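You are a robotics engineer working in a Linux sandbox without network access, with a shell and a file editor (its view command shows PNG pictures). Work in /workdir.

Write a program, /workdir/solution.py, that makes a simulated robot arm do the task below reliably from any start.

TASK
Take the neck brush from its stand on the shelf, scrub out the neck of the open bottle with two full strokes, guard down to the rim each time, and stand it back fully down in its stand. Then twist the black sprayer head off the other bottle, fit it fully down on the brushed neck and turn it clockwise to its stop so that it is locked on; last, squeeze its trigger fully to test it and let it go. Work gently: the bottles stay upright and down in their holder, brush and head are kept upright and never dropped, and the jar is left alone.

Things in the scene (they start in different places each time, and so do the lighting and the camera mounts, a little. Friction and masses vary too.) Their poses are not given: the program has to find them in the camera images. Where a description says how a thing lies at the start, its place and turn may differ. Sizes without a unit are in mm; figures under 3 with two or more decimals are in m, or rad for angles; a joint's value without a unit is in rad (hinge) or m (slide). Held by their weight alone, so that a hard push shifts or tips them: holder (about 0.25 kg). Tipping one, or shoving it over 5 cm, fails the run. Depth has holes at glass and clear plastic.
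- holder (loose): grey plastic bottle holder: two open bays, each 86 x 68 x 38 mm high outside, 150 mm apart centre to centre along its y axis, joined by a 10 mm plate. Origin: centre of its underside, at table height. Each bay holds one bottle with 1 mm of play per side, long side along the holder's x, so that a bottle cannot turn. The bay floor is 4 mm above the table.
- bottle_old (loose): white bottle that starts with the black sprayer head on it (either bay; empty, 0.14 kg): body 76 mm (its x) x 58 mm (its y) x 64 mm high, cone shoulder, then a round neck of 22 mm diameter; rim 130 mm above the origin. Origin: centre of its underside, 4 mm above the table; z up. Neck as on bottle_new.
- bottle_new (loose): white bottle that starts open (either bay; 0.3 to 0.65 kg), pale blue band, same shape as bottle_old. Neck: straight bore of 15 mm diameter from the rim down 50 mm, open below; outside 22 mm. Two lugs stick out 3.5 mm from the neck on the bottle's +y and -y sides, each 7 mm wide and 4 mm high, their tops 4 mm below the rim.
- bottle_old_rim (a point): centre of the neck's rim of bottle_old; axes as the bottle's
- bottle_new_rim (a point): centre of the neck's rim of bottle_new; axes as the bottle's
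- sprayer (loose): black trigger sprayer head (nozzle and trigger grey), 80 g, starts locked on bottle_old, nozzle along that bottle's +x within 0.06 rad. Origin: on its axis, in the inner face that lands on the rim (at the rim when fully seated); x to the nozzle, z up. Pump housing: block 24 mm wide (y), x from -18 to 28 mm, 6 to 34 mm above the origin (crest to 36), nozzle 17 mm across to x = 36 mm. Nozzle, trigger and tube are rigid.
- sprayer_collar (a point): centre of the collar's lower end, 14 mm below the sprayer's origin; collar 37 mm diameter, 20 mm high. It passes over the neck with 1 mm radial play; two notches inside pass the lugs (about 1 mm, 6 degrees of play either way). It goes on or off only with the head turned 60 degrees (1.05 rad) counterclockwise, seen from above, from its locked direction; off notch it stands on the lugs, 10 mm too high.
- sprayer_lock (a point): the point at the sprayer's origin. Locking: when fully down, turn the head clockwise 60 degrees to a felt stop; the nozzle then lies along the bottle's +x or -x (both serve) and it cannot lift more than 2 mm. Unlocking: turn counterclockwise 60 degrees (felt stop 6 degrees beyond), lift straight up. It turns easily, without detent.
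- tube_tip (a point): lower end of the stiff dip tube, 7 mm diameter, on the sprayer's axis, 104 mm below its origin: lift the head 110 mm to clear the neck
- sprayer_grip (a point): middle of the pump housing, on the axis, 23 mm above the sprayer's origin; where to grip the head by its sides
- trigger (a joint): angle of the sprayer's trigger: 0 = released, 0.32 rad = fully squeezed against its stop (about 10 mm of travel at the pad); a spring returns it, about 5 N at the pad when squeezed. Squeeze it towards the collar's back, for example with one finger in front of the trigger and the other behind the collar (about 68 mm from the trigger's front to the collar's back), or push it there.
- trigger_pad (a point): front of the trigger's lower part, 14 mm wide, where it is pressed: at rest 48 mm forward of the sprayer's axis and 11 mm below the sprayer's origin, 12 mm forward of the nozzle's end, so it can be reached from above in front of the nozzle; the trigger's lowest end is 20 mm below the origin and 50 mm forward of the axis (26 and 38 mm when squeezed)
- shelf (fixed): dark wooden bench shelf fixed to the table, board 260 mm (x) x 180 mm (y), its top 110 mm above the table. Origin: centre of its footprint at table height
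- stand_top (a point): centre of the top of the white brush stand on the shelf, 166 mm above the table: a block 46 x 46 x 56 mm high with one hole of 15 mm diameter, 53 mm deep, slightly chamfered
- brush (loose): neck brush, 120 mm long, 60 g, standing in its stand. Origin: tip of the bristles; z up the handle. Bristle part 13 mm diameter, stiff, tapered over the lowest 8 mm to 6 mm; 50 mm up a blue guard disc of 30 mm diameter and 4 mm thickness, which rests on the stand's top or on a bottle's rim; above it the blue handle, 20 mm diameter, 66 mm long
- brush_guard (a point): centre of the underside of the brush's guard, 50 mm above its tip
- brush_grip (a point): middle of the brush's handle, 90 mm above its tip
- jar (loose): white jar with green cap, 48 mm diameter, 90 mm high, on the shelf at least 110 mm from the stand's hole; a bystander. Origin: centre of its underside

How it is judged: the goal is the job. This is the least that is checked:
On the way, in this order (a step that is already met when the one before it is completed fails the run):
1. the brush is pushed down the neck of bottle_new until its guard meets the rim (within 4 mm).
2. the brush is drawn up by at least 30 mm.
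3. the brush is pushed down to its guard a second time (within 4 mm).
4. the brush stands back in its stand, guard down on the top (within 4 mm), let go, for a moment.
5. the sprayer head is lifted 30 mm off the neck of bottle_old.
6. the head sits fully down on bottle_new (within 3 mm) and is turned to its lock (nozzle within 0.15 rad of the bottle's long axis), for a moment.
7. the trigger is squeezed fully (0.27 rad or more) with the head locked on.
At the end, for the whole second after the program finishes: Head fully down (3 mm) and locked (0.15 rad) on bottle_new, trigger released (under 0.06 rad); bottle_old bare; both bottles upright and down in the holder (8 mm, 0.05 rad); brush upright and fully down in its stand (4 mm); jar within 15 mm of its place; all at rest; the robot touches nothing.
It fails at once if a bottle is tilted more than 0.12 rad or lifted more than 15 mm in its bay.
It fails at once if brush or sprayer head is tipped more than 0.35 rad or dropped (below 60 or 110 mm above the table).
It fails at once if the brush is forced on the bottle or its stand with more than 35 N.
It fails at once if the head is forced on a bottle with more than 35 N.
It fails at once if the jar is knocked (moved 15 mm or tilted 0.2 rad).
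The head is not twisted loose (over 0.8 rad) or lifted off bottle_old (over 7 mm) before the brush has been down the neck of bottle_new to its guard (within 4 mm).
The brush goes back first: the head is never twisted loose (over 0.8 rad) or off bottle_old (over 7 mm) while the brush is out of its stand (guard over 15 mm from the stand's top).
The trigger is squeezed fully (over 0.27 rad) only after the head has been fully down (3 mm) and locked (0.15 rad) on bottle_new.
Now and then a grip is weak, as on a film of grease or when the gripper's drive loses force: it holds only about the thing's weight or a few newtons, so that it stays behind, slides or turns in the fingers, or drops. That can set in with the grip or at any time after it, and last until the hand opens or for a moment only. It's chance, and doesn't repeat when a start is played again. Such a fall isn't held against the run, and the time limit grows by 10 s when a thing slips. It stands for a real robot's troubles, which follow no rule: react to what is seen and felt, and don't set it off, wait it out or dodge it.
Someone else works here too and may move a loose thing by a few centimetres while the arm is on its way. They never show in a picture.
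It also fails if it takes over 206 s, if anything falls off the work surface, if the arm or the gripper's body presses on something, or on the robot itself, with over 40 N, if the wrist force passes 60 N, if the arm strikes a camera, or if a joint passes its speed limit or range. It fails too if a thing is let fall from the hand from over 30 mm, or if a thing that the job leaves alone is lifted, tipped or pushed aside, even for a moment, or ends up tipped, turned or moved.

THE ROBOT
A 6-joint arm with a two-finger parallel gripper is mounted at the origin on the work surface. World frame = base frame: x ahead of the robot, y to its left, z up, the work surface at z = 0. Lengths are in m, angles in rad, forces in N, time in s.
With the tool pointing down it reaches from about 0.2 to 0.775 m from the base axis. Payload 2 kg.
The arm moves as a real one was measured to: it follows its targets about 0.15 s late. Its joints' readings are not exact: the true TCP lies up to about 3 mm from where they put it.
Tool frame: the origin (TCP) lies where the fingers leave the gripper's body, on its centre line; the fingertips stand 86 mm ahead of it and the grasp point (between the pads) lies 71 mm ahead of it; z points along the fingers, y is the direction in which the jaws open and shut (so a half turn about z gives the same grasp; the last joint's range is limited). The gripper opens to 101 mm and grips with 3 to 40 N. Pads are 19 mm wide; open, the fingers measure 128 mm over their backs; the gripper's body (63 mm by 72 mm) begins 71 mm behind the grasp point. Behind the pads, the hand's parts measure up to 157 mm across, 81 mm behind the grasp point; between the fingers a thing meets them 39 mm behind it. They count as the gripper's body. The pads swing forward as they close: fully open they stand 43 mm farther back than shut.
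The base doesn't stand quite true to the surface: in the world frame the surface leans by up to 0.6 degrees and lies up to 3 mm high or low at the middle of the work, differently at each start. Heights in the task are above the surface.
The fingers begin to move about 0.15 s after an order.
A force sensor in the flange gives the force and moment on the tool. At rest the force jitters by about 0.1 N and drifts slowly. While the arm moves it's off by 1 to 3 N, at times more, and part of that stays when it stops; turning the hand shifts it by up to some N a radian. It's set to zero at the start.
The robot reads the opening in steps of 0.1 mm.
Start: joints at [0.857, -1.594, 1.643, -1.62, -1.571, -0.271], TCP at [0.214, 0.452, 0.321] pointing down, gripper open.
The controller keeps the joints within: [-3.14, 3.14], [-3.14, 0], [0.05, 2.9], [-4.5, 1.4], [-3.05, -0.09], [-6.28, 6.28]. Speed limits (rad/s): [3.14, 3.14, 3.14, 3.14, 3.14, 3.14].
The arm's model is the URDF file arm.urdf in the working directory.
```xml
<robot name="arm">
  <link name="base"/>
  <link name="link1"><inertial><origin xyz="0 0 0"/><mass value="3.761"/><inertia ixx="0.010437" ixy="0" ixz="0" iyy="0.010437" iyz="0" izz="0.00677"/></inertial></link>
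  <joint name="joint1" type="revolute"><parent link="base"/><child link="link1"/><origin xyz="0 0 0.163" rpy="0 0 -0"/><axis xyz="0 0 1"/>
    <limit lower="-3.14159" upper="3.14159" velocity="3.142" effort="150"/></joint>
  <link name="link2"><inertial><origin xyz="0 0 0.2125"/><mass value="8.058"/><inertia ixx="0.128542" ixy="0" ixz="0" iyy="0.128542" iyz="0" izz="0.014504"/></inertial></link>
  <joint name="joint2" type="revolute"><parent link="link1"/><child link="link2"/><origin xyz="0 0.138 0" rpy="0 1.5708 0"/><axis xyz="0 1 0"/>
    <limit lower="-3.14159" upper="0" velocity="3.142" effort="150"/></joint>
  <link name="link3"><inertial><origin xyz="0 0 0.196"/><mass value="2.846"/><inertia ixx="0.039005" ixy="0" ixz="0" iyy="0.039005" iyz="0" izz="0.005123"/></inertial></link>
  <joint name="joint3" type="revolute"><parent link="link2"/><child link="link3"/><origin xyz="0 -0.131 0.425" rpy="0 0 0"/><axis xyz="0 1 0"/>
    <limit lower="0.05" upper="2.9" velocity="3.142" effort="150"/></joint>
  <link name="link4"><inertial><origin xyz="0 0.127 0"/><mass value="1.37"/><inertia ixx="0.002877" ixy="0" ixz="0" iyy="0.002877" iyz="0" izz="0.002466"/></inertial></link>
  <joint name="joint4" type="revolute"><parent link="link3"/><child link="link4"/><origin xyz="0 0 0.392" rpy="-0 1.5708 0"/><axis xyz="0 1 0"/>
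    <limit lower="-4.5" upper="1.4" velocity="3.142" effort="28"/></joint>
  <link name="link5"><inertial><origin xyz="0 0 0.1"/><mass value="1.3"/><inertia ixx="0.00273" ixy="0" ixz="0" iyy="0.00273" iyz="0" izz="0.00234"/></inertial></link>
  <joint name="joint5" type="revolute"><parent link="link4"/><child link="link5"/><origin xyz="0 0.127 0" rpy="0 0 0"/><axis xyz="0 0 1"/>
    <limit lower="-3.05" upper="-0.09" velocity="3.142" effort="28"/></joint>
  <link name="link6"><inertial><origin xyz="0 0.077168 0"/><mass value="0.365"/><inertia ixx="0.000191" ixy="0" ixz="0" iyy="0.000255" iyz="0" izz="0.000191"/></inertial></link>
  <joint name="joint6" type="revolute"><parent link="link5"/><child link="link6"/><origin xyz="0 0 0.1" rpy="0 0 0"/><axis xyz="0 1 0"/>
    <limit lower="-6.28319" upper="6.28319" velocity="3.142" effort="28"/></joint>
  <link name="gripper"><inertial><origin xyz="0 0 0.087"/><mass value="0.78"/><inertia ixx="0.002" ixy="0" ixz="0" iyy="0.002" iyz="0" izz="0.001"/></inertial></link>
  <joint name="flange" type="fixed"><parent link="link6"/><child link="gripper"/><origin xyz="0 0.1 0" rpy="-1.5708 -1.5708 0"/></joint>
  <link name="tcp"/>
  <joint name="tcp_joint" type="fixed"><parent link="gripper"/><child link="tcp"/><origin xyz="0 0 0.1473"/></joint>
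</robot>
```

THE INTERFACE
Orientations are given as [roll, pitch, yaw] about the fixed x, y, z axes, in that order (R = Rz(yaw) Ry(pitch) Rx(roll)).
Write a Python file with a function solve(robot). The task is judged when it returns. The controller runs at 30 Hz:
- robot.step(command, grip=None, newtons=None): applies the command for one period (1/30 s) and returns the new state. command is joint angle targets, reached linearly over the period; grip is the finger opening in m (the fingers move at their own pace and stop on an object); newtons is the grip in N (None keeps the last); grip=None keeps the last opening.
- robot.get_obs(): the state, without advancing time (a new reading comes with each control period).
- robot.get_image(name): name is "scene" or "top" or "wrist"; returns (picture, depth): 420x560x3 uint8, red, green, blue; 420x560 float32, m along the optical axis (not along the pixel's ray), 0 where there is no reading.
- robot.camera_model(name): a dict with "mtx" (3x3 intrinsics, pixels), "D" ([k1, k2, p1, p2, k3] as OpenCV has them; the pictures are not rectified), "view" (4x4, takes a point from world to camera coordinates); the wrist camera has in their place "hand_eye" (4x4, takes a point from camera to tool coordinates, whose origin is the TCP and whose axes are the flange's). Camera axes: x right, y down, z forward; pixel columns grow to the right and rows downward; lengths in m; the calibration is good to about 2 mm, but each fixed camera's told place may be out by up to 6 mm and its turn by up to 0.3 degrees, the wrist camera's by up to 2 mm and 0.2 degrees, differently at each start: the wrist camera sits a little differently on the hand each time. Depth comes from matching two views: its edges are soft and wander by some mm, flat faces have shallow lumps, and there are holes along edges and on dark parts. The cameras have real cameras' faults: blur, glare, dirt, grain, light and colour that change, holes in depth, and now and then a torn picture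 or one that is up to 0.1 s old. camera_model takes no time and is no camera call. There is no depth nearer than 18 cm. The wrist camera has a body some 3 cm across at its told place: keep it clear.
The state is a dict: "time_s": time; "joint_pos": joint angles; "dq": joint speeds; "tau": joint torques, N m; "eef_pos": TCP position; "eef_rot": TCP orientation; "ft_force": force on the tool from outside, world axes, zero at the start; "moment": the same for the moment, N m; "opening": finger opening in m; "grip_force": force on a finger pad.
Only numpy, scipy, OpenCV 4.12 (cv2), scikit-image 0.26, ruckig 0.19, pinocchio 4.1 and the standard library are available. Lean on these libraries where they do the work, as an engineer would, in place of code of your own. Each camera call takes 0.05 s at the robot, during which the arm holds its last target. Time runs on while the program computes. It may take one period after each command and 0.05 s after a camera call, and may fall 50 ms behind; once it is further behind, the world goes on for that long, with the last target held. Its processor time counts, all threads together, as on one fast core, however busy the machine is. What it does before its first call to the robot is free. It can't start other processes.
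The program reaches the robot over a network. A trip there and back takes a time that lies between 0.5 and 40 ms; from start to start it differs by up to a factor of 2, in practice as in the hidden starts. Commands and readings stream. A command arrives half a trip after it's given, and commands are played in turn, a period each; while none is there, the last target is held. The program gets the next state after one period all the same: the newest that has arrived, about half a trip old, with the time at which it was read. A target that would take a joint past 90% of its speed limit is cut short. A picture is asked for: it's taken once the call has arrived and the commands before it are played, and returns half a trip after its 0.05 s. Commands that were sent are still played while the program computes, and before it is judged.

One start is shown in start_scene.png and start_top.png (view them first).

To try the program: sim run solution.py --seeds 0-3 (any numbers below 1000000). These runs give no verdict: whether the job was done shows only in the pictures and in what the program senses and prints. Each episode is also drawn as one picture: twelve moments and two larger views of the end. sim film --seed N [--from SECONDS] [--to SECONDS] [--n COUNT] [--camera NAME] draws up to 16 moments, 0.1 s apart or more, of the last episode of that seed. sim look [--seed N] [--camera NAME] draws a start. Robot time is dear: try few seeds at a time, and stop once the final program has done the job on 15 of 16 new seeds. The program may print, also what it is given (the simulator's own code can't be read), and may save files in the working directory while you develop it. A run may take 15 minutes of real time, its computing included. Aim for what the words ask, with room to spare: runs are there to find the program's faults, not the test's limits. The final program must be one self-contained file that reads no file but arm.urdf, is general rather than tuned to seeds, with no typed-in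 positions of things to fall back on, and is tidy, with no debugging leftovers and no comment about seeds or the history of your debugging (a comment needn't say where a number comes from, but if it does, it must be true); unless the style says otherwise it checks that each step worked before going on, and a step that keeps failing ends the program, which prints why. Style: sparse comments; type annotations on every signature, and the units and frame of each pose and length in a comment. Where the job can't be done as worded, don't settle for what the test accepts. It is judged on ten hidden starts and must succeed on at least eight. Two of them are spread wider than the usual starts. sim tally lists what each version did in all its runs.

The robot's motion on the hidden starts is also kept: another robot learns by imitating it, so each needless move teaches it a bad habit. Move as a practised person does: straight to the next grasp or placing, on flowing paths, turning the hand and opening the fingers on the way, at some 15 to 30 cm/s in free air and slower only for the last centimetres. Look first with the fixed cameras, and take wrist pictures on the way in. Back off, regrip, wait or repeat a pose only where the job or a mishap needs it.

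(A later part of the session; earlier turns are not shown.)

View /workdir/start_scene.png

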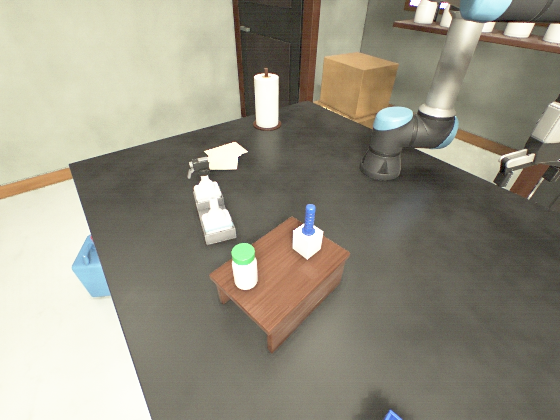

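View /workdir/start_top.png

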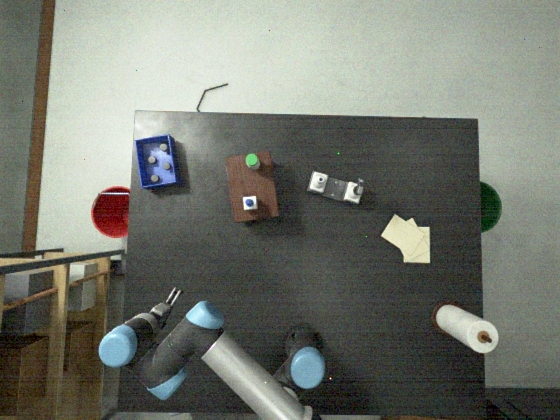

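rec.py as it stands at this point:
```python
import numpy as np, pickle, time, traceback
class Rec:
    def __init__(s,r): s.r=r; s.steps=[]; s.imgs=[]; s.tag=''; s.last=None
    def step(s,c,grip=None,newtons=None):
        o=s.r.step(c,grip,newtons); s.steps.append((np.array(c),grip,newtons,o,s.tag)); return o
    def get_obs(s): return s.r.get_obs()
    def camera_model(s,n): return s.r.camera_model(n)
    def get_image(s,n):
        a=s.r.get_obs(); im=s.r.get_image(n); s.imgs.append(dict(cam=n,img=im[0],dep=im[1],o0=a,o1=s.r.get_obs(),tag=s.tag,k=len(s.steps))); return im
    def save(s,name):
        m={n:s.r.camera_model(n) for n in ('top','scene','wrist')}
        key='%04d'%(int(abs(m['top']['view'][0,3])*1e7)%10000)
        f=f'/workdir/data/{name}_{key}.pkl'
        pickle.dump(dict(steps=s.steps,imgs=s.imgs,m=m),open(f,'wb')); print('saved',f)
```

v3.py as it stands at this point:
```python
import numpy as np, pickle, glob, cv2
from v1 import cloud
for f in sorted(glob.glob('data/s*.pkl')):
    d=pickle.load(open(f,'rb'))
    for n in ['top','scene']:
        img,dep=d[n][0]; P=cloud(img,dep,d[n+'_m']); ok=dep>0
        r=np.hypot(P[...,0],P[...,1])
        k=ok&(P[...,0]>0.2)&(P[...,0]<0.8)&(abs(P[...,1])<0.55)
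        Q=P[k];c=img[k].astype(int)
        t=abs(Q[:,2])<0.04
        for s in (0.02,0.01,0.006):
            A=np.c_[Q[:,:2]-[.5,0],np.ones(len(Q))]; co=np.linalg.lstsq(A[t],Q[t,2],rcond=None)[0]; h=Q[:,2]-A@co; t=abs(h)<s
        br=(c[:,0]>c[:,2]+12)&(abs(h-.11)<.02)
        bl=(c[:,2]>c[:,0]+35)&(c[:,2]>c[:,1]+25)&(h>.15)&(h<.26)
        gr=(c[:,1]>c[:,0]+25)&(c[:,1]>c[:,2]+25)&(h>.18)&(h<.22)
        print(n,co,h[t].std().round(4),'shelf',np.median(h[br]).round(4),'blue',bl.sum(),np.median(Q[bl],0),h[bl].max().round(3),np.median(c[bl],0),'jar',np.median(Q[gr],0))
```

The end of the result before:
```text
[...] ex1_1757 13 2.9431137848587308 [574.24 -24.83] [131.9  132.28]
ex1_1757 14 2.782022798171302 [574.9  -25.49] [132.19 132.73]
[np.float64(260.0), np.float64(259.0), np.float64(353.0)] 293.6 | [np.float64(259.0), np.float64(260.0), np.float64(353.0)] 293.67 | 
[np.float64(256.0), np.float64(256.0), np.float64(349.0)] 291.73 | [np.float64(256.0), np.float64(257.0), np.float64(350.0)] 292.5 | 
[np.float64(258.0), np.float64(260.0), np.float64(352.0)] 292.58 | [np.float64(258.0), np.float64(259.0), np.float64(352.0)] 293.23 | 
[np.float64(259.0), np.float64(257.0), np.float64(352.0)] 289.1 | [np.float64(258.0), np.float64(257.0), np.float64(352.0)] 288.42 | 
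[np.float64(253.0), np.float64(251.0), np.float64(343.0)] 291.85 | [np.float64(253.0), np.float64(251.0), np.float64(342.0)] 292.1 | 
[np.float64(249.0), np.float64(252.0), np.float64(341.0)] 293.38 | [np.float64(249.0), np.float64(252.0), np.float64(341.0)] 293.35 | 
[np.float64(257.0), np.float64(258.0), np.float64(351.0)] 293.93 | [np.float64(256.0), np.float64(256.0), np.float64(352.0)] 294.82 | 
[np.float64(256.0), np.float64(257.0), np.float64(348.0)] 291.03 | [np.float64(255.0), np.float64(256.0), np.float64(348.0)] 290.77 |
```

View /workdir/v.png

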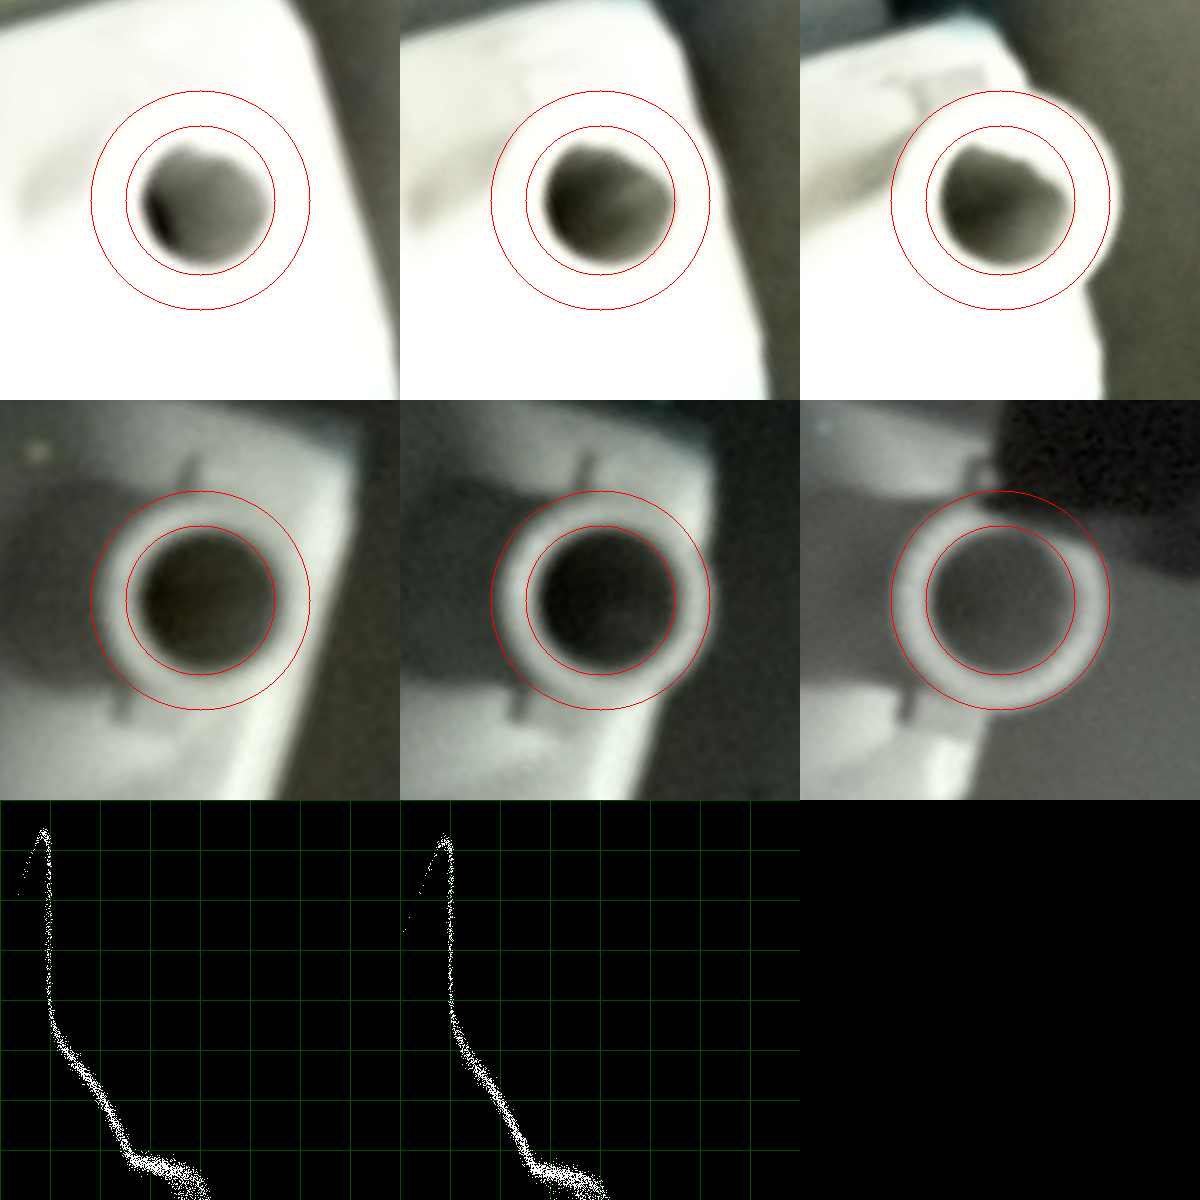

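```bash
cd /workdir; cat > solution.py <<'E'
"""Scrub the open bottle's neck, move the sprayer head onto it, lock it and test its trigger.

Units are m, rad, N and s. Poses are in the world frame unless a comment says otherwise.
The brush's origin is taken at the underside of its guard and a bottle's at its rim, so that
a brush or head that is fully down has its origin at the top of the hole it stands in.
"""
from __future__ import annotations

from collections import deque
from collections.abc import Callable
from dataclasses import dataclass
from pathlib import Path
from typing import Any

import cv2
import numpy as np
import pinocchio as pin
from ruckig import InputParameter, OutputParameter, Result, Ruckig, Synchronization
from scipy.optimize import least_squares

Array = np.ndarray
Shape = Callable[[Array], Array]  # points in a thing's own frame -> signed distance to it, m

PERIOD = 1 / 30  # s
TRIES = 4
UP = np.array([0.0, 0.0, 1.0])

# Heights above the table, m.
RIM_HEIGHT = 0.134
STAND_HEIGHT = 0.166
JAR_HEIGHT = 0.200

BAY_OFFSET = 0.075  # m from the holder's centre along its y
NOTCH_TURN = np.pi / 3  # rad, counterclockwise from the locked direction
COLLAR_DEPTH = 0.014  # m below the head's origin
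PINCH_CENTRE = 0.011  # m along the head's x, midway from collar to squeezed trigger
PINCH_DEPTH = 0.010  # m, fingertips below the head's origin
PINCH_OPEN = 0.084  # m
PINCH_SQUEEZED = 0.0575  # m, opening with the trigger on its stop

# Tool z with the fingers shut, m.
PAD_CENTRE = 0.071
FINGERTIP = 0.086

# Speeds, m/s.
FREE = 0.27
NEAR = 0.12
ENTER = 0.04
CREEP = 0.005


class Failure(Exception):
    """The job cannot go on."""


class Slipped(Exception):
    """The thing is no longer properly held."""


def wrap(angle: float) -> float:
    return (angle + np.pi) % (2 * np.pi) - np.pi


def turn(yaw: float, pitch: float = 0.0) -> Array:
    return pin.rpy.rpyToMatrix(0.0, pitch, yaw)


def tool_rotation(heading: float, pitch: float) -> Array:
    """Tool axes in the world: fingers down, the camera on the side opposite to `heading`."""
    return turn(heading, pitch) @ np.diag([-1.0, 1.0, -1.0])


def pad_setback(opening: float) -> float:
    """How far the pads stand behind their shut position, m; they swing on 55 mm links."""
    shut = 0.059
    return 0.055 * (np.sqrt(1 - shut**2) - np.sqrt(1 - (shut + opening / 0.110) ** 2))


# ---------------------------------------------------------------- shapes (own frames, m)


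def corner(*gaps: Array) -> Array:
    stacked = np.stack(gaps)
    return np.sqrt((np.maximum(stacked, 0) ** 2).sum(0)) + np.minimum(stacked.max(0), 0)


def span(value: Array, low: float, high: float) -> Array:
    return np.maximum(low - value, value - high)


def cylinder(p: Array, radius: float, low: float, high: float) -> Array:
    return corner(np.hypot(p[:, 0], p[:, 1]) - radius, span(p[:, 2], low, high))


def neck_shape(p: Array) -> Array:
    radius, z = np.hypot(p[:, 0], p[:, 1]), p[:, 2]
    wall = np.interp(z, [-0.0665, -0.053, -0.044, -0.038], [0.027, 0.0205, 0.014, 0.0105])
    outside = (radius - wall) * np.where(z < -0.038, 0.85, 1.0)
    return np.minimum(corner(np.maximum(outside, 0.0075 - radius), z), z + 0.0665)


def brush_shape(p: Array) -> Array:
    handle = cylinder(p, 0.008, 0.0, 0.068) - 0.002
    guard = cylinder(p, 0.015, 0.0, 0.004)
    return np.minimum.reduce([handle, guard, cylinder(p, 0.0065, -0.048, 0.0)])


def head_shape(p: Array) -> Array:
    x, y, z = p.T
    top = np.where(x < 0.010, 0.033, 0.031)
    housing = corner(span(x, -0.015, 0.025), np.abs(y) - 0.009, span(z, 0.006, top)) - 0.003
    nozzle = corner(np.hypot(y, z - 0.022) - 0.0085, span(x, 0.025, 0.036))
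    collar = cylinder(p, 0.0185, -COLLAR_DEPTH, 0.006)
    return np.minimum.reduce([housing, nozzle, collar, cylinder(p, 0.0035, -0.104, 0.0)])


@dataclass(frozen=True)
class Thing:
    name: str
    shape: Shape
    top: float  # m above its origin
    tip: float  # m below its origin
    grip: float  # m above its origin
    width: float  # m between the pads
    newtons: float


BRUSH = Thing("brush", brush_shape, top=0.070, tip=0.050, grip=0.040, width=0.020, newtons=14.0)
HEAD = Thing("sprayer head", head_shape, top=0.036, tip=0.104, grip=0.027, width=0.024, newtons=16.0)


# ---------------------------------------------------------------- vision


@dataclass
class Pose:
    position: Array  # m, world
    yaw: float = 0.0  # rad
    pitch: float = 0.0  # rad about its own y


@dataclass
class View:
    points: Array  # m, world
    colours: Array
    heights: Array  # m above the table
    slope: Array  # of the table, dz/dx and dz/dy
    tcp: Array  # m, world, when the picture was taken

    def around(self, centre: Array, radius: float, low: float, high: float) -> Array:
        """Mask of the points within `radius` of a vertical axis and between two heights."""
        near = ((self.points[:, :2] - centre[:2]) ** 2).sum(1) < radius**2
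        return near & (self.heights > low) & (self.heights < high)


class Camera:
    def __init__(self, robot: Any, name: str) -> None:
        self.robot, self.name = robot, name
        self.model = robot.camera_model(name)
        self.mount = np.array(self.model["hand_eye"]) if name == "wrist" else np.linalg.inv(self.model["view"])
        pixels = np.dstack(np.meshgrid(np.arange(560.0), np.arange(420.0))).reshape(-1, 1, 2)
        flat = cv2.undistortPoints(pixels, self.model["mtx"], self.model["D"]).reshape(420, 560, 2)
        self.rays = np.dstack([flat, np.ones((420, 560))]).astype(np.float32)

    def look(self) -> View:
        picture, depth = self.robot.get_image(self.name)
        state = self.robot.get_obs()
        pose, valid = self.mount, depth > 0
        if self.name == "wrist":
            pose = pin.SE3(pin.rpy.rpyToMatrix(*state["eef_rot"]), np.array(state["eef_pos"])).homogeneous @ pose
            # Pixels on a step in depth float between the two surfaces.
            step = cv2.morphologyEx(depth, cv2.MORPH_GRADIENT, cv2.getStructuringElement(cv2.MORPH_CROSS, (3, 3)))
            valid &= step < 0.03 * depth
        pose = pose.astype(np.float32)
        points = (self.rays * depth[..., None])[valid] @ pose[:3, :3].T + pose[:3, 3]
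        plane = fit_table(points)
        heights = points[:, 2] - points[:, :2] @ plane[:2] - plane[2]
        return View(points, picture[valid], heights, plane[:2], np.array(state["eef_pos"]))

    def align_to_fingers(self) -> None:
        """Correct the wrist camera's told place by where it sees the open fingertips."""
        _, depth = self.robot.get_image(self.name)
        opening, mtx = self.robot.get_obs()["opening"], self.model["mtx"]
        hand = cv2.morphologyEx((depth < 0.19).astype(np.uint8), cv2.MORPH_OPEN, np.ones((7, 7)))
        labels = cv2.connectedComponents(hand)[1]
        hand = labels == labels[-1, labels.shape[1] // 2]
        # The tips' near edge in the tool frame: midway between them, then on each one.
        tips = np.array([[0.0087, side * (opening / 2 + 0.006), FINGERTIP - pad_setback(opening)]
                         for side in (0, -1, 1)])
        seen = (tips - self.mount[:3, 3]) @ self.mount[:3, :3]
        pixels = (seen @ mtx.T)[:, :2] / seen[:, 2:]
        (column, row), (left, _), (right, _) = pixels.round().astype(int)
        top = np.median(hand[:, np.r_[left - 8:left + 8, right - 8:right + 8]].argmax(0)) - 0.5
        rows = hand[row + 15:row + 45]
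        middle = column - 0.5 + np.median(rows[:, column:].argmax(1) - rows[:, column - 1::-1].argmax(1)) / 2
        shift = (np.array([middle, top]) - pixels[0]) * seen[0, 2] / mtx[0, 0]
        if np.abs(shift).max() < 0.004:
            self.mount[:3, 3] -= self.mount[:3, :2] @ shift


def fit_table(points: Array) -> Array:
    """Coefficients of the table's plane z = a x + b y + c."""
    low = points[::37]
    low = low[(np.abs(low[:, 2]) < 0.04) & (np.hypot(low[:, 0], low[:, 1]) < 0.9)]
    if len(low) < 100:
        return np.zeros(3, np.float32)
    terms = np.c_[low[:, :2], np.ones(len(low))]
    plane = np.array([0.0, 0.0, np.median(low[:, 2])])
    for band in (0.009, 0.006, 0.004):
        flat = np.abs(low[:, 2] - terms @ plane) < band
        plane = np.linalg.lstsq(terms[flat], low[flat, 2], rcond=None)[0]
    return plane.astype(np.float32)


def fit_shape(points: Array, shape: Shape, guess: Pose, free: str = "") -> tuple[Pose, int]:
    """Best pose near `guess`, and how many points lie on it. `free` may name yaw and pitch."""
    if len(points) < 40:
        return guess, 0
    sample = points[::len(points) // 700 + 1].astype(float)
    moving = np.array([True, True, True, "yaw" in free, "pitch" in free])
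    scale = np.array([0.001, 0.001, 0.001, 0.03, 0.03])[moving]

    def pose_of(change: Array) -> Pose:
        values = np.r_[guess.position, guess.yaw, guess.pitch]
        values[moving] += change * scale
        return Pose(values[:3], values[3], values[4])

    def gaps_mm(change: Array) -> Array:
        pose = pose_of(change)
        return 1000 * shape((sample - pose.position) @ turn(pose.yaw, pose.pitch))

    change = np.zeros(moving.sum())
    for softness in (3.0, 0.8):
        change = least_squares(gaps_mm, change, loss="cauchy", f_scale=softness, xtol=3e-3, ftol=1e-3, max_nfev=12).x
    return pose_of(change), int((np.abs(gaps_mm(change)) < 1.5).mean() * len(points))


def find_holder(view: View, centre: Array, reach: float, yaws: Array) -> Pose | None:
    """Match the two bottles' bodies against a height map, within `reach` of `centre`."""
    cell, half = 0.004, 32
    size = 2 * (int(reach / cell) + half) + 1
    index = np.round((view.points[:, :2] - centre[:2]) / cell).astype(int) + size // 2
    inside = ((index >= 0) & (index < size)).all(1)
    index, heights = index[inside], view.heights[inside]
    grid = np.zeros((size, size), np.float32)
    grid[tuple(index[(heights < 0.030) | (np.abs(heights - 0.110) < 0.008)].T)] = -1
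    grid[tuple(index[(heights > 0.052) & (heights < 0.098)].T)] = 1
    x, y = (np.mgrid[-half:half + 1, -half:half + 1] * cell)
    best, found = 0.0, None
    for yaw in yaws:
        along, across = x * np.cos(yaw) + y * np.sin(yaw), y * np.cos(yaw) - x * np.sin(yaw)
        gap = np.maximum(np.abs(along) - 0.038, np.abs(np.abs(across) - BAY_OFFSET) - 0.029)
        template = (np.clip(-gap / cell, -1, 1) * (gap < 0.016)).astype(np.float32)
        scores = cv2.matchTemplate(grid, template, cv2.TM_CCORR)
        peak = np.array(np.unravel_index(scores.argmax(), scores.shape))
        if scores.max() > best:
            best, found = scores.max(), Pose(np.r_[centre[:2] + (peak + half - size // 2) * cell, RIM_HEIGHT], yaw)
    return found if best > 120 else None


def densest(points: Array, radius: float) -> Array:
    """Mean of the fullest cluster, as seen from above."""
    sample = points[::len(points) // 300 + 1]
    near = np.linalg.norm(sample[:, None, :2] - sample[None, :, :2], axis=2) < radius
    return sample[near[near.sum(1).argmax()]].mean(0).astype(float)


def find_brush_in_stand(view: View) -> Array | None:
    red, green, blue = view.colours.T.astype(np.float32)
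    handle = (blue > 1.3 * red + 5) & (blue > 1.15 * green) & (view.heights > 0.18) & (view.heights < 0.25)
    handle &= np.abs(np.hypot(view.points[:, 0], view.points[:, 1]) - 0.55) < 0.30
    return np.r_[densest(view.points[handle], 0.015)[:2], STAND_HEIGHT] if handle.sum() >= 6 else None


def find_neck(view: View, guess: Array, capped: bool = False) -> Array | None:
    """Centre of a bottle's rim, from its shoulder and whatever shows of its neck."""
    rim = guess
    for radius in (0.032, 0.027):
        chosen = view.around(rim, radius, 0.060, RIM_HEIGHT + (-0.025 if capped else 0.004))
        points, heights = view.points[chosen], view.heights[chosen]
        if len(points) < 200:
            return None
        points[:, :2] += (heights - RIM_HEIGHT)[:, None] * view.slope
        start = np.r_[rim[:2], np.median(points[:, 2] - heights) + RIM_HEIGHT]
        pose, support = fit_shape(points, neck_shape, Pose(start))
        rim = pose.position
    return rim if support > max(250, 0.55 * len(points)) else None


def find_standing(view: View, thing: Thing, near: Array, yaw: float) -> Pose | None:
    """The brush or head as it stands in a hole close to `near`."""
    level = near[2] + thing.top
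    top = view.points[view.around(near, 0.060, level - 0.012, level + 0.024)]
    if len(top) < 100:
        return None
    centre = densest(top, 0.030 if thing is HEAD else 0.015)
    top = top[np.linalg.norm(top[:, :2] - centre[:2], axis=1) < 0.035]
    start = np.r_[centre[:2], np.percentile(top[:, 2], 80) - thing.top]
    if thing is HEAD:
        start -= turn(yaw) @ [0.007, 0.0, 0.0]
    chosen = view.around(start, 0.038 if thing is HEAD else 0.017, 0.0, level + 0.024)
    points = view.points[chosen & (view.points[:, 2] > start[2] + 0.0025)]
    pose, support = fit_shape(points, thing.shape, Pose(start, yaw), "yaw" if thing is HEAD else "")
    return pose if support > max(150, 0.6 * len(points)) else None


def find_held(view: View, thing: Thing, guess: Pose) -> Pose | None:
    """The brush or head in the fingers, which may have slid from `guess`."""
    own = (view.points[view.around(guess.position, 0.045, RIM_HEIGHT - 0.02, 1.0)] - guess.position)
    points = own + guess.position
    own = own @ turn(guess.yaw, guess.pitch)
    points = points[(np.abs(own[:, 1]) < 0.020) & (own[:, 2] > -thing.tip - 0.002) & (own[:, 2] < 0.02)]
    pose, support = fit_shape(points, thing.shape, guess, "pitch")
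    return pose if support > 150 else None


# ---------------------------------------------------------------- motion


class Axes:
    """Jerk-limited motion of a few coordinates towards a target that may change on the way."""

    def __init__(self, start: Array, acceleration: Array) -> None:
        self.planner = Ruckig(len(start), PERIOD)
        self.input, self.output = InputParameter(len(start)), OutputParameter(len(start))
        self.input.synchronization = Synchronization.Phase
        self.input.max_acceleration = list(acceleration)
        self.input.max_jerk = list(8 * acceleration)
        self.stop_at(start)

    @property
    def position(self) -> Array:
        return np.array(self.input.current_position)

    @property
    def target(self) -> Array:
        return np.array(self.input.target_position)

    def stop_at(self, position: Array) -> None:
        rest = [0.0] * len(position)
        self.input.current_position = self.input.target_position = list(position)
        self.input.current_velocity = self.input.current_acceleration = self.input.target_velocity = rest
        self.done = True

    def aim(self, target: Array, limits: Array, end_velocity: float = 0.0) -> None:
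        self.input.target_position = list(target)
        self.input.target_velocity = [end_velocity] * len(target)
        self.input.max_velocity = list(limits)
        self.done = False

    def advance(self) -> None:
        if not self.done:
            self.done = self.planner.update(self.input, self.output) == Result.Finished
            self.output.pass_to_input(self.input)


class Arm:
    """Moves the TCP; the level and the vertical motion run independently, so paths can arc."""

    def __init__(self, robot: Any) -> None:
        self.robot = robot
        self.model = pin.buildModelFromUrdf(str(Path(__file__).with_name("arm.urdf")))
        self.data, self.frame = self.model.createData(), self.model.getFrameId("tcp")
        self.state = robot.get_obs()
        self.joints = np.array(self.state["joint_pos"])
        x, y, z = self.state["eef_pos"]
        self.level = Axes(np.array([x, y, self.state["eef_rot"][2] - np.pi, 0.0]), np.array([0.7, 0.7, 4.0, 2.0]))
        self.vertical = Axes(np.array([z]), np.array([0.8]))
        self.opening, self.newtons = float(self.state["opening"]), 15.0
        self.held_width: float | None = None  # m
        self.loads: deque[Array] = deque(maxlen=4)
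        self.zero = np.zeros(6)

    @property
    def z(self) -> float:
        return self.vertical.position[0]

    @property
    def heading(self) -> float:
        return self.level.position[2]

    @property
    def pitch(self) -> float:
        return self.level.position[3]

    @property
    def distance_left(self) -> float:
        return float(np.linalg.norm((self.level.target - self.level.position)[:2]))

    @property
    def load(self) -> Array:
        """Force (N) and moment (N m) on the tool since the last tare."""
        return (self.loads[-1] + self.loads[-2]) / 2 - self.zero

    def tare(self) -> None:
        self.zero = np.mean(self.loads, axis=0)

    def nearest_heading(self, heading: float) -> float:
        return self.heading + wrap(heading - self.heading)

    def aim_level(self, xy: Array, heading: float, pitch: float = 0.0, speed: float = FREE) -> None:
        way = np.abs(xy[:2] - self.level.position[:2]) + 1e-6
        limit = speed * way.max() / np.linalg.norm(way)
        self.level.aim(np.r_[xy[:2], heading, pitch], np.array([limit, limit, 1.5, 0.8]))

    def aim_z(self, z: float, speed: float, end_speed: float = 0.0) -> None:
        self.vertical.aim(np.array([z]), np.array([speed]), np.sign(z - self.z) * end_speed)

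    def halt(self) -> None:
        """Stop where the arm is, dropping the lead that its target has."""
        self.level.stop_at(self.level.position)
        self.vertical.stop_at(np.array([self.state["eef_pos"][2]]))

    def tick(self) -> None:
        self.level.advance()
        self.vertical.advance()
        x, y, heading, pitch = self.level.position
        goal = pin.SE3(tool_rotation(heading, pitch), np.array([x, y, self.z]))
        for _ in range(3):
            jacobian = pin.computeFrameJacobian(self.model, self.data, self.joints, self.frame)
            pin.framesForwardKinematics(self.model, self.data, self.joints)
            error = pin.log6(self.data.oMf[self.frame].actInv(goal)).vector
            self.joints = self.joints + np.linalg.solve(jacobian, error)
        if np.any(self.joints < self.model.lowerPositionLimit) or np.any(self.joints > self.model.upperPositionLimit):
            raise Failure("the path leaves the arm's reach")
        self.state = self.robot.step(self.joints, self.opening, self.newtons)
        self.loads.append(np.r_[self.state["ft_force"], self.state["moment"]])
        if self.held_width is not None and self.state["opening"] < self.held_width - 0.004:
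            self.held_width = None
            raise Slipped("it left the fingers")

    def run(self, until: Callable[[], bool] | None = None) -> bool:
        """Move on until the targets are reached (False) or the condition holds (True)."""
        while not (until and until()):
            if self.level.done and self.vertical.done:
                return False
            self.tick()
        return True

    def wait(self, seconds: float, until: Callable[[], bool] | None = None) -> bool:
        for _ in range(round(seconds / PERIOD)):
            self.tick()
            if until and until():
                return True
        return False

    def settle(self) -> None:
        self.run()
        goal = np.r_[self.level.position[:2], self.z]
        self.wait(0.4, lambda: np.linalg.norm(self.state["eef_pos"] - goal) < 0.0005)

    def travel(self, tcp: Array, heading: float, pitch: float = 0.0, leave: float = 0.0, cruise: float = 0.0) -> None:
        """Arc to `tcp`: straight up as far as z = `leave`, across at z = `cruise` or higher, then down."""
        self.aim_z(max(cruise, leave, tcp[2]), 0.2)
        self.run(lambda: self.z >= leave)
        self.aim_level(tcp, heading, pitch)
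        self.run(lambda: self.distance_left < 0.06)
        self.aim_z(tcp[2], 0.2)
        self.settle()

    def close(self, newtons: float) -> float:
        """Close the fingers until they rest on something; returns the opening, m."""
        self.opening, self.newtons = 0.0, newtons
        start, recent = self.state["opening"], deque(maxlen=4)

        def resting() -> bool:
            recent.append(self.state["opening"])
            return len(recent) == 4 and np.ptp(recent) < 0.00025 and recent[-1] < start - 0.002

        self.wait(2.0, resting)
        return self.state["opening"]

    def open(self, opening: float, clear: float) -> None:
        """Open the fingers, waiting only until they are `clear` apart."""
        self.held_width, self.opening = None, opening
        if not self.wait(1.5, lambda: self.state["opening"] > clear):
            raise Failure("the fingers do not open")


# ---------------------------------------------------------------- the job


class Job:
    def __init__(self, robot: Any) -> None:
        self.robot = robot
        self.arm = Arm(robot)
        self.wrist = Camera(robot, "wrist")
        self.fixed = [Camera(robot, "top"), Camera(robot, "scene")]
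        self.offset = np.zeros(3)  # m, origin of the held thing in the tool frame
        self.tilt = 0.0  # rad, its pitch relative to the tool

    def note(self, text: str, *values: Any) -> None:
        self.robot.tag = text
        print(f"{self.arm.state['time_s']:.2f}", text, *[np.round(np.array(v) * 1000, 1) for v in values])

    def survey(self) -> None:
        stand = holder = None
        for camera in self.fixed * TRIES:
            view = camera.look()
            if stand is None:
                stand = find_brush_in_stand(view)
            if holder is None:
                holder = find_holder(view, np.array([0.5, 0.0]), 0.45, np.arange(-0.5, 0.5, 1 / 24) * np.pi)
                if holder is not None:
                    rims = [holder.position + turn(holder.yaw) @ [0, side * BAY_OFFSET, 0] for side in (-1, 1)]
                    tops = [view.points[view.around(rim, 0.045, 0.148, 0.185)] for rim in rims]
                    old = int(len(tops[1]) > len(tops[0]))
                    forward = ((tops[old] - rims[old]) @ turn(holder.yaw))[:, 0].mean() > 0
                    self.old, self.new = rims[old], rims[1 - old]
                    self.heading = self.arm.nearest_heading(holder.yaw + (0 if forward else np.pi))
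            if stand is not None and holder is not None:
                self.stand = stand
                self.note("survey", stand, self.old, self.new, self.heading)
                return
        raise Failure("the fixed cameras do not show the brush and the bottles")

    def update_holder(self, view: View) -> bool:
        centre = (self.old + self.new) / 2
        holder = find_holder(view, centre, 0.07, self.heading + np.arange(-0.4, 0.41, 0.04))
        if holder is None:
            return False
        shift = holder.position - centre
        rotation = turn(holder.yaw - self.heading)
        self.old, self.new = (centre + shift * [1, 1, 0] + rotation @ (rim - centre) for rim in (self.old, self.new))
        self.heading = holder.yaw
        return True

    def tcp_for(self, origin: Array, heading: float) -> Array:
        return origin - tool_rotation(heading, -self.tilt) @ self.offset

    def held_pose(self, tcp: Array) -> Pose:
        arm = self.arm
        return Pose(tcp + tool_rotation(arm.heading, arm.pitch) @ self.offset, arm.heading, arm.pitch + self.tilt)

    def measure(self, view: View, thing: Thing) -> None:
        pose = find_held(view, thing, self.held_pose(view.tcp))
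        if pose is None:
            self.note("held: none")
            return
        arm = self.arm
        self.note("held", tool_rotation(arm.heading, arm.pitch).T @ (pose.position - view.tcp), pose.pitch, self.offset)

    def grip(self, thing: Thing, pose: Pose) -> None:
        arm = self.arm
        self.offset, self.tilt = np.array([0.0, 0.0, PAD_CENTRE - pad_setback(thing.width) + thing.grip]), 0.0
        arm.aim_level(pose.position, pose.yaw)
        arm.aim_z(pose.position[2] + self.offset[2], NEAR)
        arm.run()
        self.note("close")
        width = arm.close(thing.newtons)
        self.note("closed", width)
        arm.held_width = width

    def seat(self, origin: Array) -> None:
        arm = self.arm
        z = self.tcp_for(origin, arm.heading)[2]
        arm.aim_z(z + 0.002, NEAR, CREEP)
        arm.run()
        arm.wait(0.1)
        self.note("creep", z)
        arm.aim_z(z - 0.003, CREEP)
        hit = arm.run(lambda: arm.load[2] > 4)
        arm.halt()
        self.note(f"seat {hit}", arm.z - z)

    def enter(self, thing: Thing, hole: Array, heading: float) -> None:
        arm = self.arm
        tcp = self.tcp_for(hole, heading)
        arm.tare()
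        self.note("enter")
        arm.aim_level(tcp, heading)
        arm.aim_z(tcp[2] + thing.tip + 0.004, NEAR, ENTER)
        arm.run(lambda: arm.vertical.done)
        arm.aim_z(tcp[2] + thing.tip - 0.010, ENTER, ENTER)
        arm.run(lambda: arm.vertical.done)

    def run(self) -> None:
        arm = self.arm
        self.wrist.align_to_fingers()
        self.note("mount", self.wrist.mount[:3, 3])
        self.survey()
        arm.opening = 0.05
        arm.travel(self.stand + UP * (BRUSH.top + 0.105), self.heading)
        pose = find_standing(self.wrist.look(), BRUSH, self.stand, arm.heading)
        self.stand, home = pose.position, arm.heading
        self.note("brush", pose.position)
        self.grip(BRUSH, pose)
        self.measure(self.wrist.look(), BRUSH)
        base = arm.z
        arm.aim_z(base + 0.1, 0.15)
        arm.run(lambda: arm.z > base + 0.06)
        self.measure(self.wrist.look(), BRUSH)
        arm.travel(self.tcp_for(self.new + UP * 0.085, self.heading), self.heading, cruise=base + 0.1)
        view = self.wrist.look()
        self.measure(view, BRUSH)
        self.update_holder(view)
        self.note("holder", self.new, self.heading)
        self.new = find_neck(view, self.new)
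        self.note("neck", self.new)
        self.enter(BRUSH, self.new, arm.heading)
        self.seat(self.new)
        arm.aim_z(arm.z + 0.04, NEAR)
        arm.run()
        view = self.wrist.look()
        self.measure(view, BRUSH)
        self.note("neck", find_neck(view, self.new, True))
        self.seat(self.new)
        low = arm.z
        arm.aim_z(base + 0.1, 0.15)
        arm.run(lambda: arm.z > low + 0.06)
        self.measure(self.wrist.look(), BRUSH)
        arm.travel(self.tcp_for(self.stand + UP * 0.075, home), home, leave=low + 0.09, cruise=base + 0.1)
        self.measure(self.wrist.look(), BRUSH)
        self.enter(BRUSH, self.stand, home)
        self.seat(self.stand)
        self.note("release")
        arm.open(0.05, 0.026)
        arm.travel(self.old + UP * (HEAD.top + 0.11), self.heading, leave=base + 0.052, cruise=base + 0.065)
        view = self.wrist.look()
        self.update_holder(view)
        pose = find_standing(view, HEAD, self.old, self.heading)
        self.note("head", pose.position, pose.yaw, self.heading)
        self.old = find_neck(view, self.old, True)
        self.note("old neck", self.old)
        self.note("new neck", find_neck(view, self.new))
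        self.grip(HEAD, Pose(pose.position, self.heading))
        self.measure(self.wrist.look(), HEAD)
        notch = self.heading + NOTCH_TURN
        self.note("unlock")
        arm.aim_level(pose.position, notch)
        arm.run()
        arm.wait(0.1)
        base = arm.z
        arm.aim_z(base + 0.009, ENTER, 0.02)
        arm.run()
        view = self.wrist.look()
        self.measure(view, HEAD)
        self.note("old neck", find_neck(view, self.old, True))
        arm.aim_z(base + 0.13, 0.2)
        arm.run(lambda: arm.z > base + 0.112)
        self.measure(self.wrist.look(), HEAD)
        arm.travel(self.tcp_for(self.new + UP * 0.13, notch), notch)
        view = self.wrist.look()
        self.measure(view, HEAD)
        self.new = find_neck(view, self.new)
        self.note("neck", self.new)
        self.enter(HEAD, self.new, notch)
        z = self.tcp_for(self.new, notch)[2]
        arm.aim_z(z + 0.04, NEAR)
        arm.settle()
        view = self.wrist.look()
        self.measure(view, HEAD)
        self.note("neck", find_neck(view, self.new, True))
        arm.tare()
        arm.aim_z(z + 0.017, ENTER, 0.008)
        arm.run()
        self.note("collar")
        arm.aim_z(z + 0.005, 0.008, 0.008)
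        if arm.run(lambda: arm.load[2] > 4):
            arm.halt()
            self.note("blocked", arm.z - z)
            arm.wait(0.5)
            return
        self.seat(self.new)
        self.note("lock")
        arm.aim_level(self.new, self.heading)
        arm.run()
        arm.wait(0.3)
        self.note("release")
        arm.open(PINCH_OPEN, 0.03)
        centre = self.new + turn(self.heading) @ [0.015, 0, 0]
        side = self.heading - np.pi / 2
        arm.travel(centre + UP * 0.14, side, leave=z + 0.015)
        view = self.wrist.look()
        pose = find_standing(view, HEAD, self.new, self.heading)
        self.note("head", pose.position, pose.yaw, self.heading)
        arm.tare()
        arm.aim_level(pose.position + turn(pose.yaw) @ [PINCH_CENTRE, 0, 0], pose.yaw - np.pi / 2)
        arm.aim_z(pose.position[2] - PINCH_DEPTH + FINGERTIP - pad_setback(PINCH_SQUEEZED), NEAR)
        arm.run()
        self.note("squeeze")
        self.note("squeezed", arm.close(10.0))
        self.wrist.look()
        arm.open(PINCH_OPEN, 0.078)
        arm.aim_z(arm.z + 0.08, 0.2)
        arm.settle()
        self.wrist.look()


def solve(robot: Any) -> None:
    try:
        Job(robot).run()
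    except Failure as failure:
        print(f"Stopped: {failure}")
E
cat > dev.py <<'E'
import sys,traceback; sys.path.insert(0,'/workdir')
import solution
from rec import Rec
def solve(robot):
    r=Rec(robot)
    try: solution.solve(r)
    except Exception: traceback.print_exc(file=sys.stdout)
    r.save('run')
E
cat > off.py <<'E'
import pickle,numpy as np,glob,time,solution as S
np.set_printoptions(precision=1,suppress=True,linewidth=150)
class Fake:
    def __init__(s,m): s.m=m
    def camera_model(s,n): return s.m[n]
    def get_image(s,n): return s.e['img'],s.e['dep']
    def get_obs(s): return s.e['o1']
def T(f,*a):
    t=time.process_time();r=f(*a);dt=time.process_time()-t
    print('  ',f.__name__,'%.0fms'%(dt*1e3),(r.position*1e3,round(r.yaw,3),round(r.pitch,3)) if isinstance(r,S.Pose) else r*1e3 if isinstance(r,np.ndarray) else None if r is None else '');return r
if __name__=='__main__':
  for f in sorted(glob.glob('data/s*.pkl')):
    d=pickle.load(open(f,'rb'));F=Fake({n:d[n+'_m'] for n in('top','scene','wrist')})
    for n in('top','scene'):
        F.e=dict(img=d[n][0][0],dep=d[n][0][1],o1=d['obs']);v=S.Camera(F,n).look();T(S.find_brush_in_stand,v);T(S.find_holder,v,np.array([.5,0]),.45,np.arange(-.5,.5,1/24)*np.pi)
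    F.e=dict(img=d['wrist'][0][0],dep=d['wrist'][0][1],o1=d['obs']);c=S.Camera(F,'wrist');c.align_to_fingers();print(c.mount[:3,3]*1e3)
  for f in('7510','1757'):
    d=pickle.load(open(f'data/ex1_{f}.pkl','rb'));F=Fake(d['m']);c=S.Camera(F,'wrist');I=d['imgs'];F.e=I[2];c.align_to_fingers()
    xy=lambda i,z:np.r_[I[i]['o1']['eef_pos'][:2],z];Y=I[12]['o1']['eef_rot'][2]-np.pi
    for i in(10,11): F.e=I[i];v=T(c.look);T(S.find_standing,v,S.BRUSH,xy(10,.166),0)
    for i in(12,13,14,15,16,17):
        print(i);F.e=I[i];v=c.look();h=T(S.find_holder,v,(xy(12,0)+xy(15,0))/2,.07,Y+np.arange(-.4,.41,.04))
        R=sorted([h.position+S.turn(h.yaw)@[0,s*.075,0] for s in(-1,1)],key=lambda r:np.linalg.norm(r-xy(12,.134)))
        T(S.find_neck,v,R[0]);T(S.find_neck,v,R[1],True);T(S.find_standing,v,S.HEAD,R[1],h.yaw)
E
OMP_NUM_THREADS=1 OPENBLAS_NUM_THREADS=1 python3 off.py
```

```text
   find_brush_in_stand 5ms [463.5 220.3 166. ]
   find_holder 54ms (array([ 548., -172.,  134.]), np.float64(-0.262), 0.0)
   find_brush_in_stand 5ms [463.1 224.3 166. ]
   find_holder 54ms (array([ 544., -172.,  134.]), np.float64(-0.262), 0.0)
[ 82.   -3.  -88.1]
   find_brush_in_stand 4ms [446.2 283.6 166. ]
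   find_holder 53ms (array([544., -84., 134.]), np.float64(0.131), 0.0)
   find_brush_in_stand 5ms [449.1 294.5 166. ]
   find_holder 56ms (array([548., -72., 134.]), np.float64(0.0), 0.0)
[ 81.3  -2.5 -88.4]
   find_brush_in_stand 4ms [550.3 304.1 166. ]
   find_holder 52ms (array([532., -40., 134.]), np.float64(-0.262), 0.0)
   find_brush_in_stand 5ms [548.8 312.3 166. ]
   find_holder 54ms (array([528., -32., 134.]), np.float64(-0.262), 0.0)
[ 81.8  -2.8 -88.2]
   find_brush_in_stand 4ms [410.5 333.  166. ]
   find_holder 53ms (array([548.,  52., 134.]), np.float64(0.262), 0.0)
   find_brush_in_stand 6ms [421.8 330.7 166. ]
   find_holder 54ms (array([560.,  48., 134.]), np.float64(0.262), 0.0)
[ 81.6  -1.4 -88.3]
   find_brush_in_stand 4ms [457.  456.2 166. ]
   find_holder 54ms (array([ 600., -108.,  134.]), np.float64(-0.262), 0.0)
   find_brush_in_stand 6ms [464.3 459.7 166. ]
   find_holder 55ms (array([ 608., -104.,  134.]), np.float64(-0.262), 0.0)
[ 79.4  -2.5 -89.1]
   find_brush_in_stand 3ms [403.8 286.4 166. ]
   find_holder 40ms (array([ 480., -112.,  134.]), np.float64(-0.131), 0.0)
   find_brush_in_stand 5ms [409.6 287.2 166. ]
   find_holder 53ms (array([ 488., -112.,  134.]), np.float64(-0.131), 0.0)
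[ 79.   -2.9 -89.3]
   find_brush_in_stand 3ms [489.  237.9 166. ]
   find_holder 42ms (array([ 516., -116.,  134.]), np.float64(-0.131), 0.0)
   find_brush_in_stand 4ms [499.2 245.5 166. ]
   find_holder 49ms (array([ 528., -112.,  134.]), np.float64(0.0), 0.0)
[ 81.2  -3.2 -88.4]
   find_brush_in_stand 4ms [477.5 194.2 166. ]
   find_holder 56ms (array([ 580., -132.,  134.]), np.float64(-0.131), 0.0)
   find_brush_in_stand 6ms [482.9 206.2 166. ]
   find_holder 57ms (array([ 584., -124.,  134.]), np.float64(-0.131), 0.0)
[ 81.   -2.1 -88.5]
   look 16ms 
   find_standing 26ms (array([457.7, 222.4, 170.7]), np.float64(0.0), np.float64(0.0))
   look 15ms 
   find_standing 25ms (array([458.1, 222.8, 170.7]), np.float64(0.0), np.float64(0.0))
12
   find_holder 30ms (array([ 540.3, -171.5,  134. ]), np.float64(-0.258), 0.0)
   find_neck 33ms [ 564.6 -101.9  138. ]
   find_neck 27ms [ 524.2 -246.2  136.9]
   find_standing 31ms (array([ 523.9, -247.2,  135.3]), np.float64(-0.242), np.float64(0.0))
13
   find_holder 31ms (array([ 540.3, -171.5,  134. ]), np.float64(-0.258), 0.0)
   find_neck 30ms [ 564.4 -102.   137.4]
   find_neck 26ms [ 523.8 -246.1  136.4]
   find_standing 33ms (array([ 524. , -247.1,  135.3]), np.float64(-0.248), np.float64(0.0))
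14
   find_holder 32ms (array([ 540.3, -171.5,  134. ]), np.float64(-0.258), 0.0)
   find_neck 31ms [ 564.5 -102.2  137.8]
   find_neck 27ms [ 523.7 -246.4  136.4]
   find_standing 7ms None
15
   find_holder 30ms (array([ 540.3, -175.5,  134. ]), np.float64(-0.298), 0.0)
   find_neck 26ms [ 563.  -101.6  137.8]
   find_neck 27ms [ 522.3 -245.5  136.5]
   find_standing 39ms (array([ 522.4, -247. ,  135.7]), np.float64(-0.198), np.float64(0.0))
16
   find_holder 30ms (array([ 540.3, -175.5,  134. ]), np.float64(-0.258), 0.0)
   find_neck 29ms [ 562.9 -101.9  137.6]
   find_neck 26ms [ 522.6 -246.2  137.4]
   find_standing 32ms (array([ 522.3, -247.5,  135.8]), np.float64(-0.212), np.float64(0.0))
17
   find_holder 30ms (array([ 540.3, -167.5,  134. ]), np.float64(-0.258), 0.0)
   find_neck 6ms None
   find_neck 28ms [ 522.8 -244.9  136.7]
   find_standing 34ms (array([ 522.6, -246. ,  135.7]), np.float64(-0.242), np.float64(0.0))
   look 15ms 
   find_standing 23ms (array([413. , 330.1, 167.6]), np.float64(0.0), np.float64(0.0))
   look 14ms 
   find_standing 25ms (array([413.1, 329.9, 167.7]), np.float64(0.0), np.float64(0.0))
12
   find_holder 29ms (array([550.8,  47.3, 134. ]), np.float64(-6.009), 0.0)
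   find_neck 29ms [573.9 -23.6 135.6]
   find_neck 26ms [532.3 120.3 136.5]
   find_standing 29ms (array([532.1, 121.2, 135.4]), np.float64(-6.008), np.float64(0.0))
13
   find_holder 23ms (array([550.8,  43.3, 134. ]), np.float64(-6.009), 0.0)
   find_neck 24ms [574.1 -23.8 135.5]
   find_neck 27ms [532.1 120.  135.9]
   find_standing 27ms (array([532.5, 120.5, 135.5]), np.float64(-5.998), np.float64(0.0))
14
   find_holder 25ms (array([550.8,  43.3, 134. ]), np.float64(-6.009), 0.0)
   find_neck 25ms [574.4 -24.4 135.6]
   find_neck 23ms [532.4 119.7 136.5]
   find_standing 27ms (array([532.9, 120.1, 135.2]), np.float64(-5.996), np.float64(0.0))
15
   find_holder 26ms (array([550.8,  51.3, 134. ]), np.float64(-6.009), 0.0)
   find_neck 31ms [575.3 -23.4 134.6]
   find_neck 27ms [532.7 120.  134.9]
   find_standing 23ms (array([533.7, 122.2, 134.5]), np.float64(-6.038), np.float64(0.0))
16
   find_holder 25ms (array([550.8,  51.3, 134. ]), np.float64(-5.969), 0.0)
   find_neck 24ms [575.3 -23.8 134.3]
   find_neck 22ms [533.2 120.4 135.1]
   find_standing 30ms (array([533.4, 121.8, 134.7]), np.float64(-6.03), np.float64(0.0))
17
   find_holder 24ms (array([550.8,  51.3, 134. ]), np.float64(-6.009), 0.0)
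   find_neck 22ms [575.8 -24.7 135.1]
   find_neck 21ms [533.4 119.8 135.5]
   find_standing 25ms (array([534.1, 119.3, 134.7]), np.float64(-5.991), np.float64(0.0))
```

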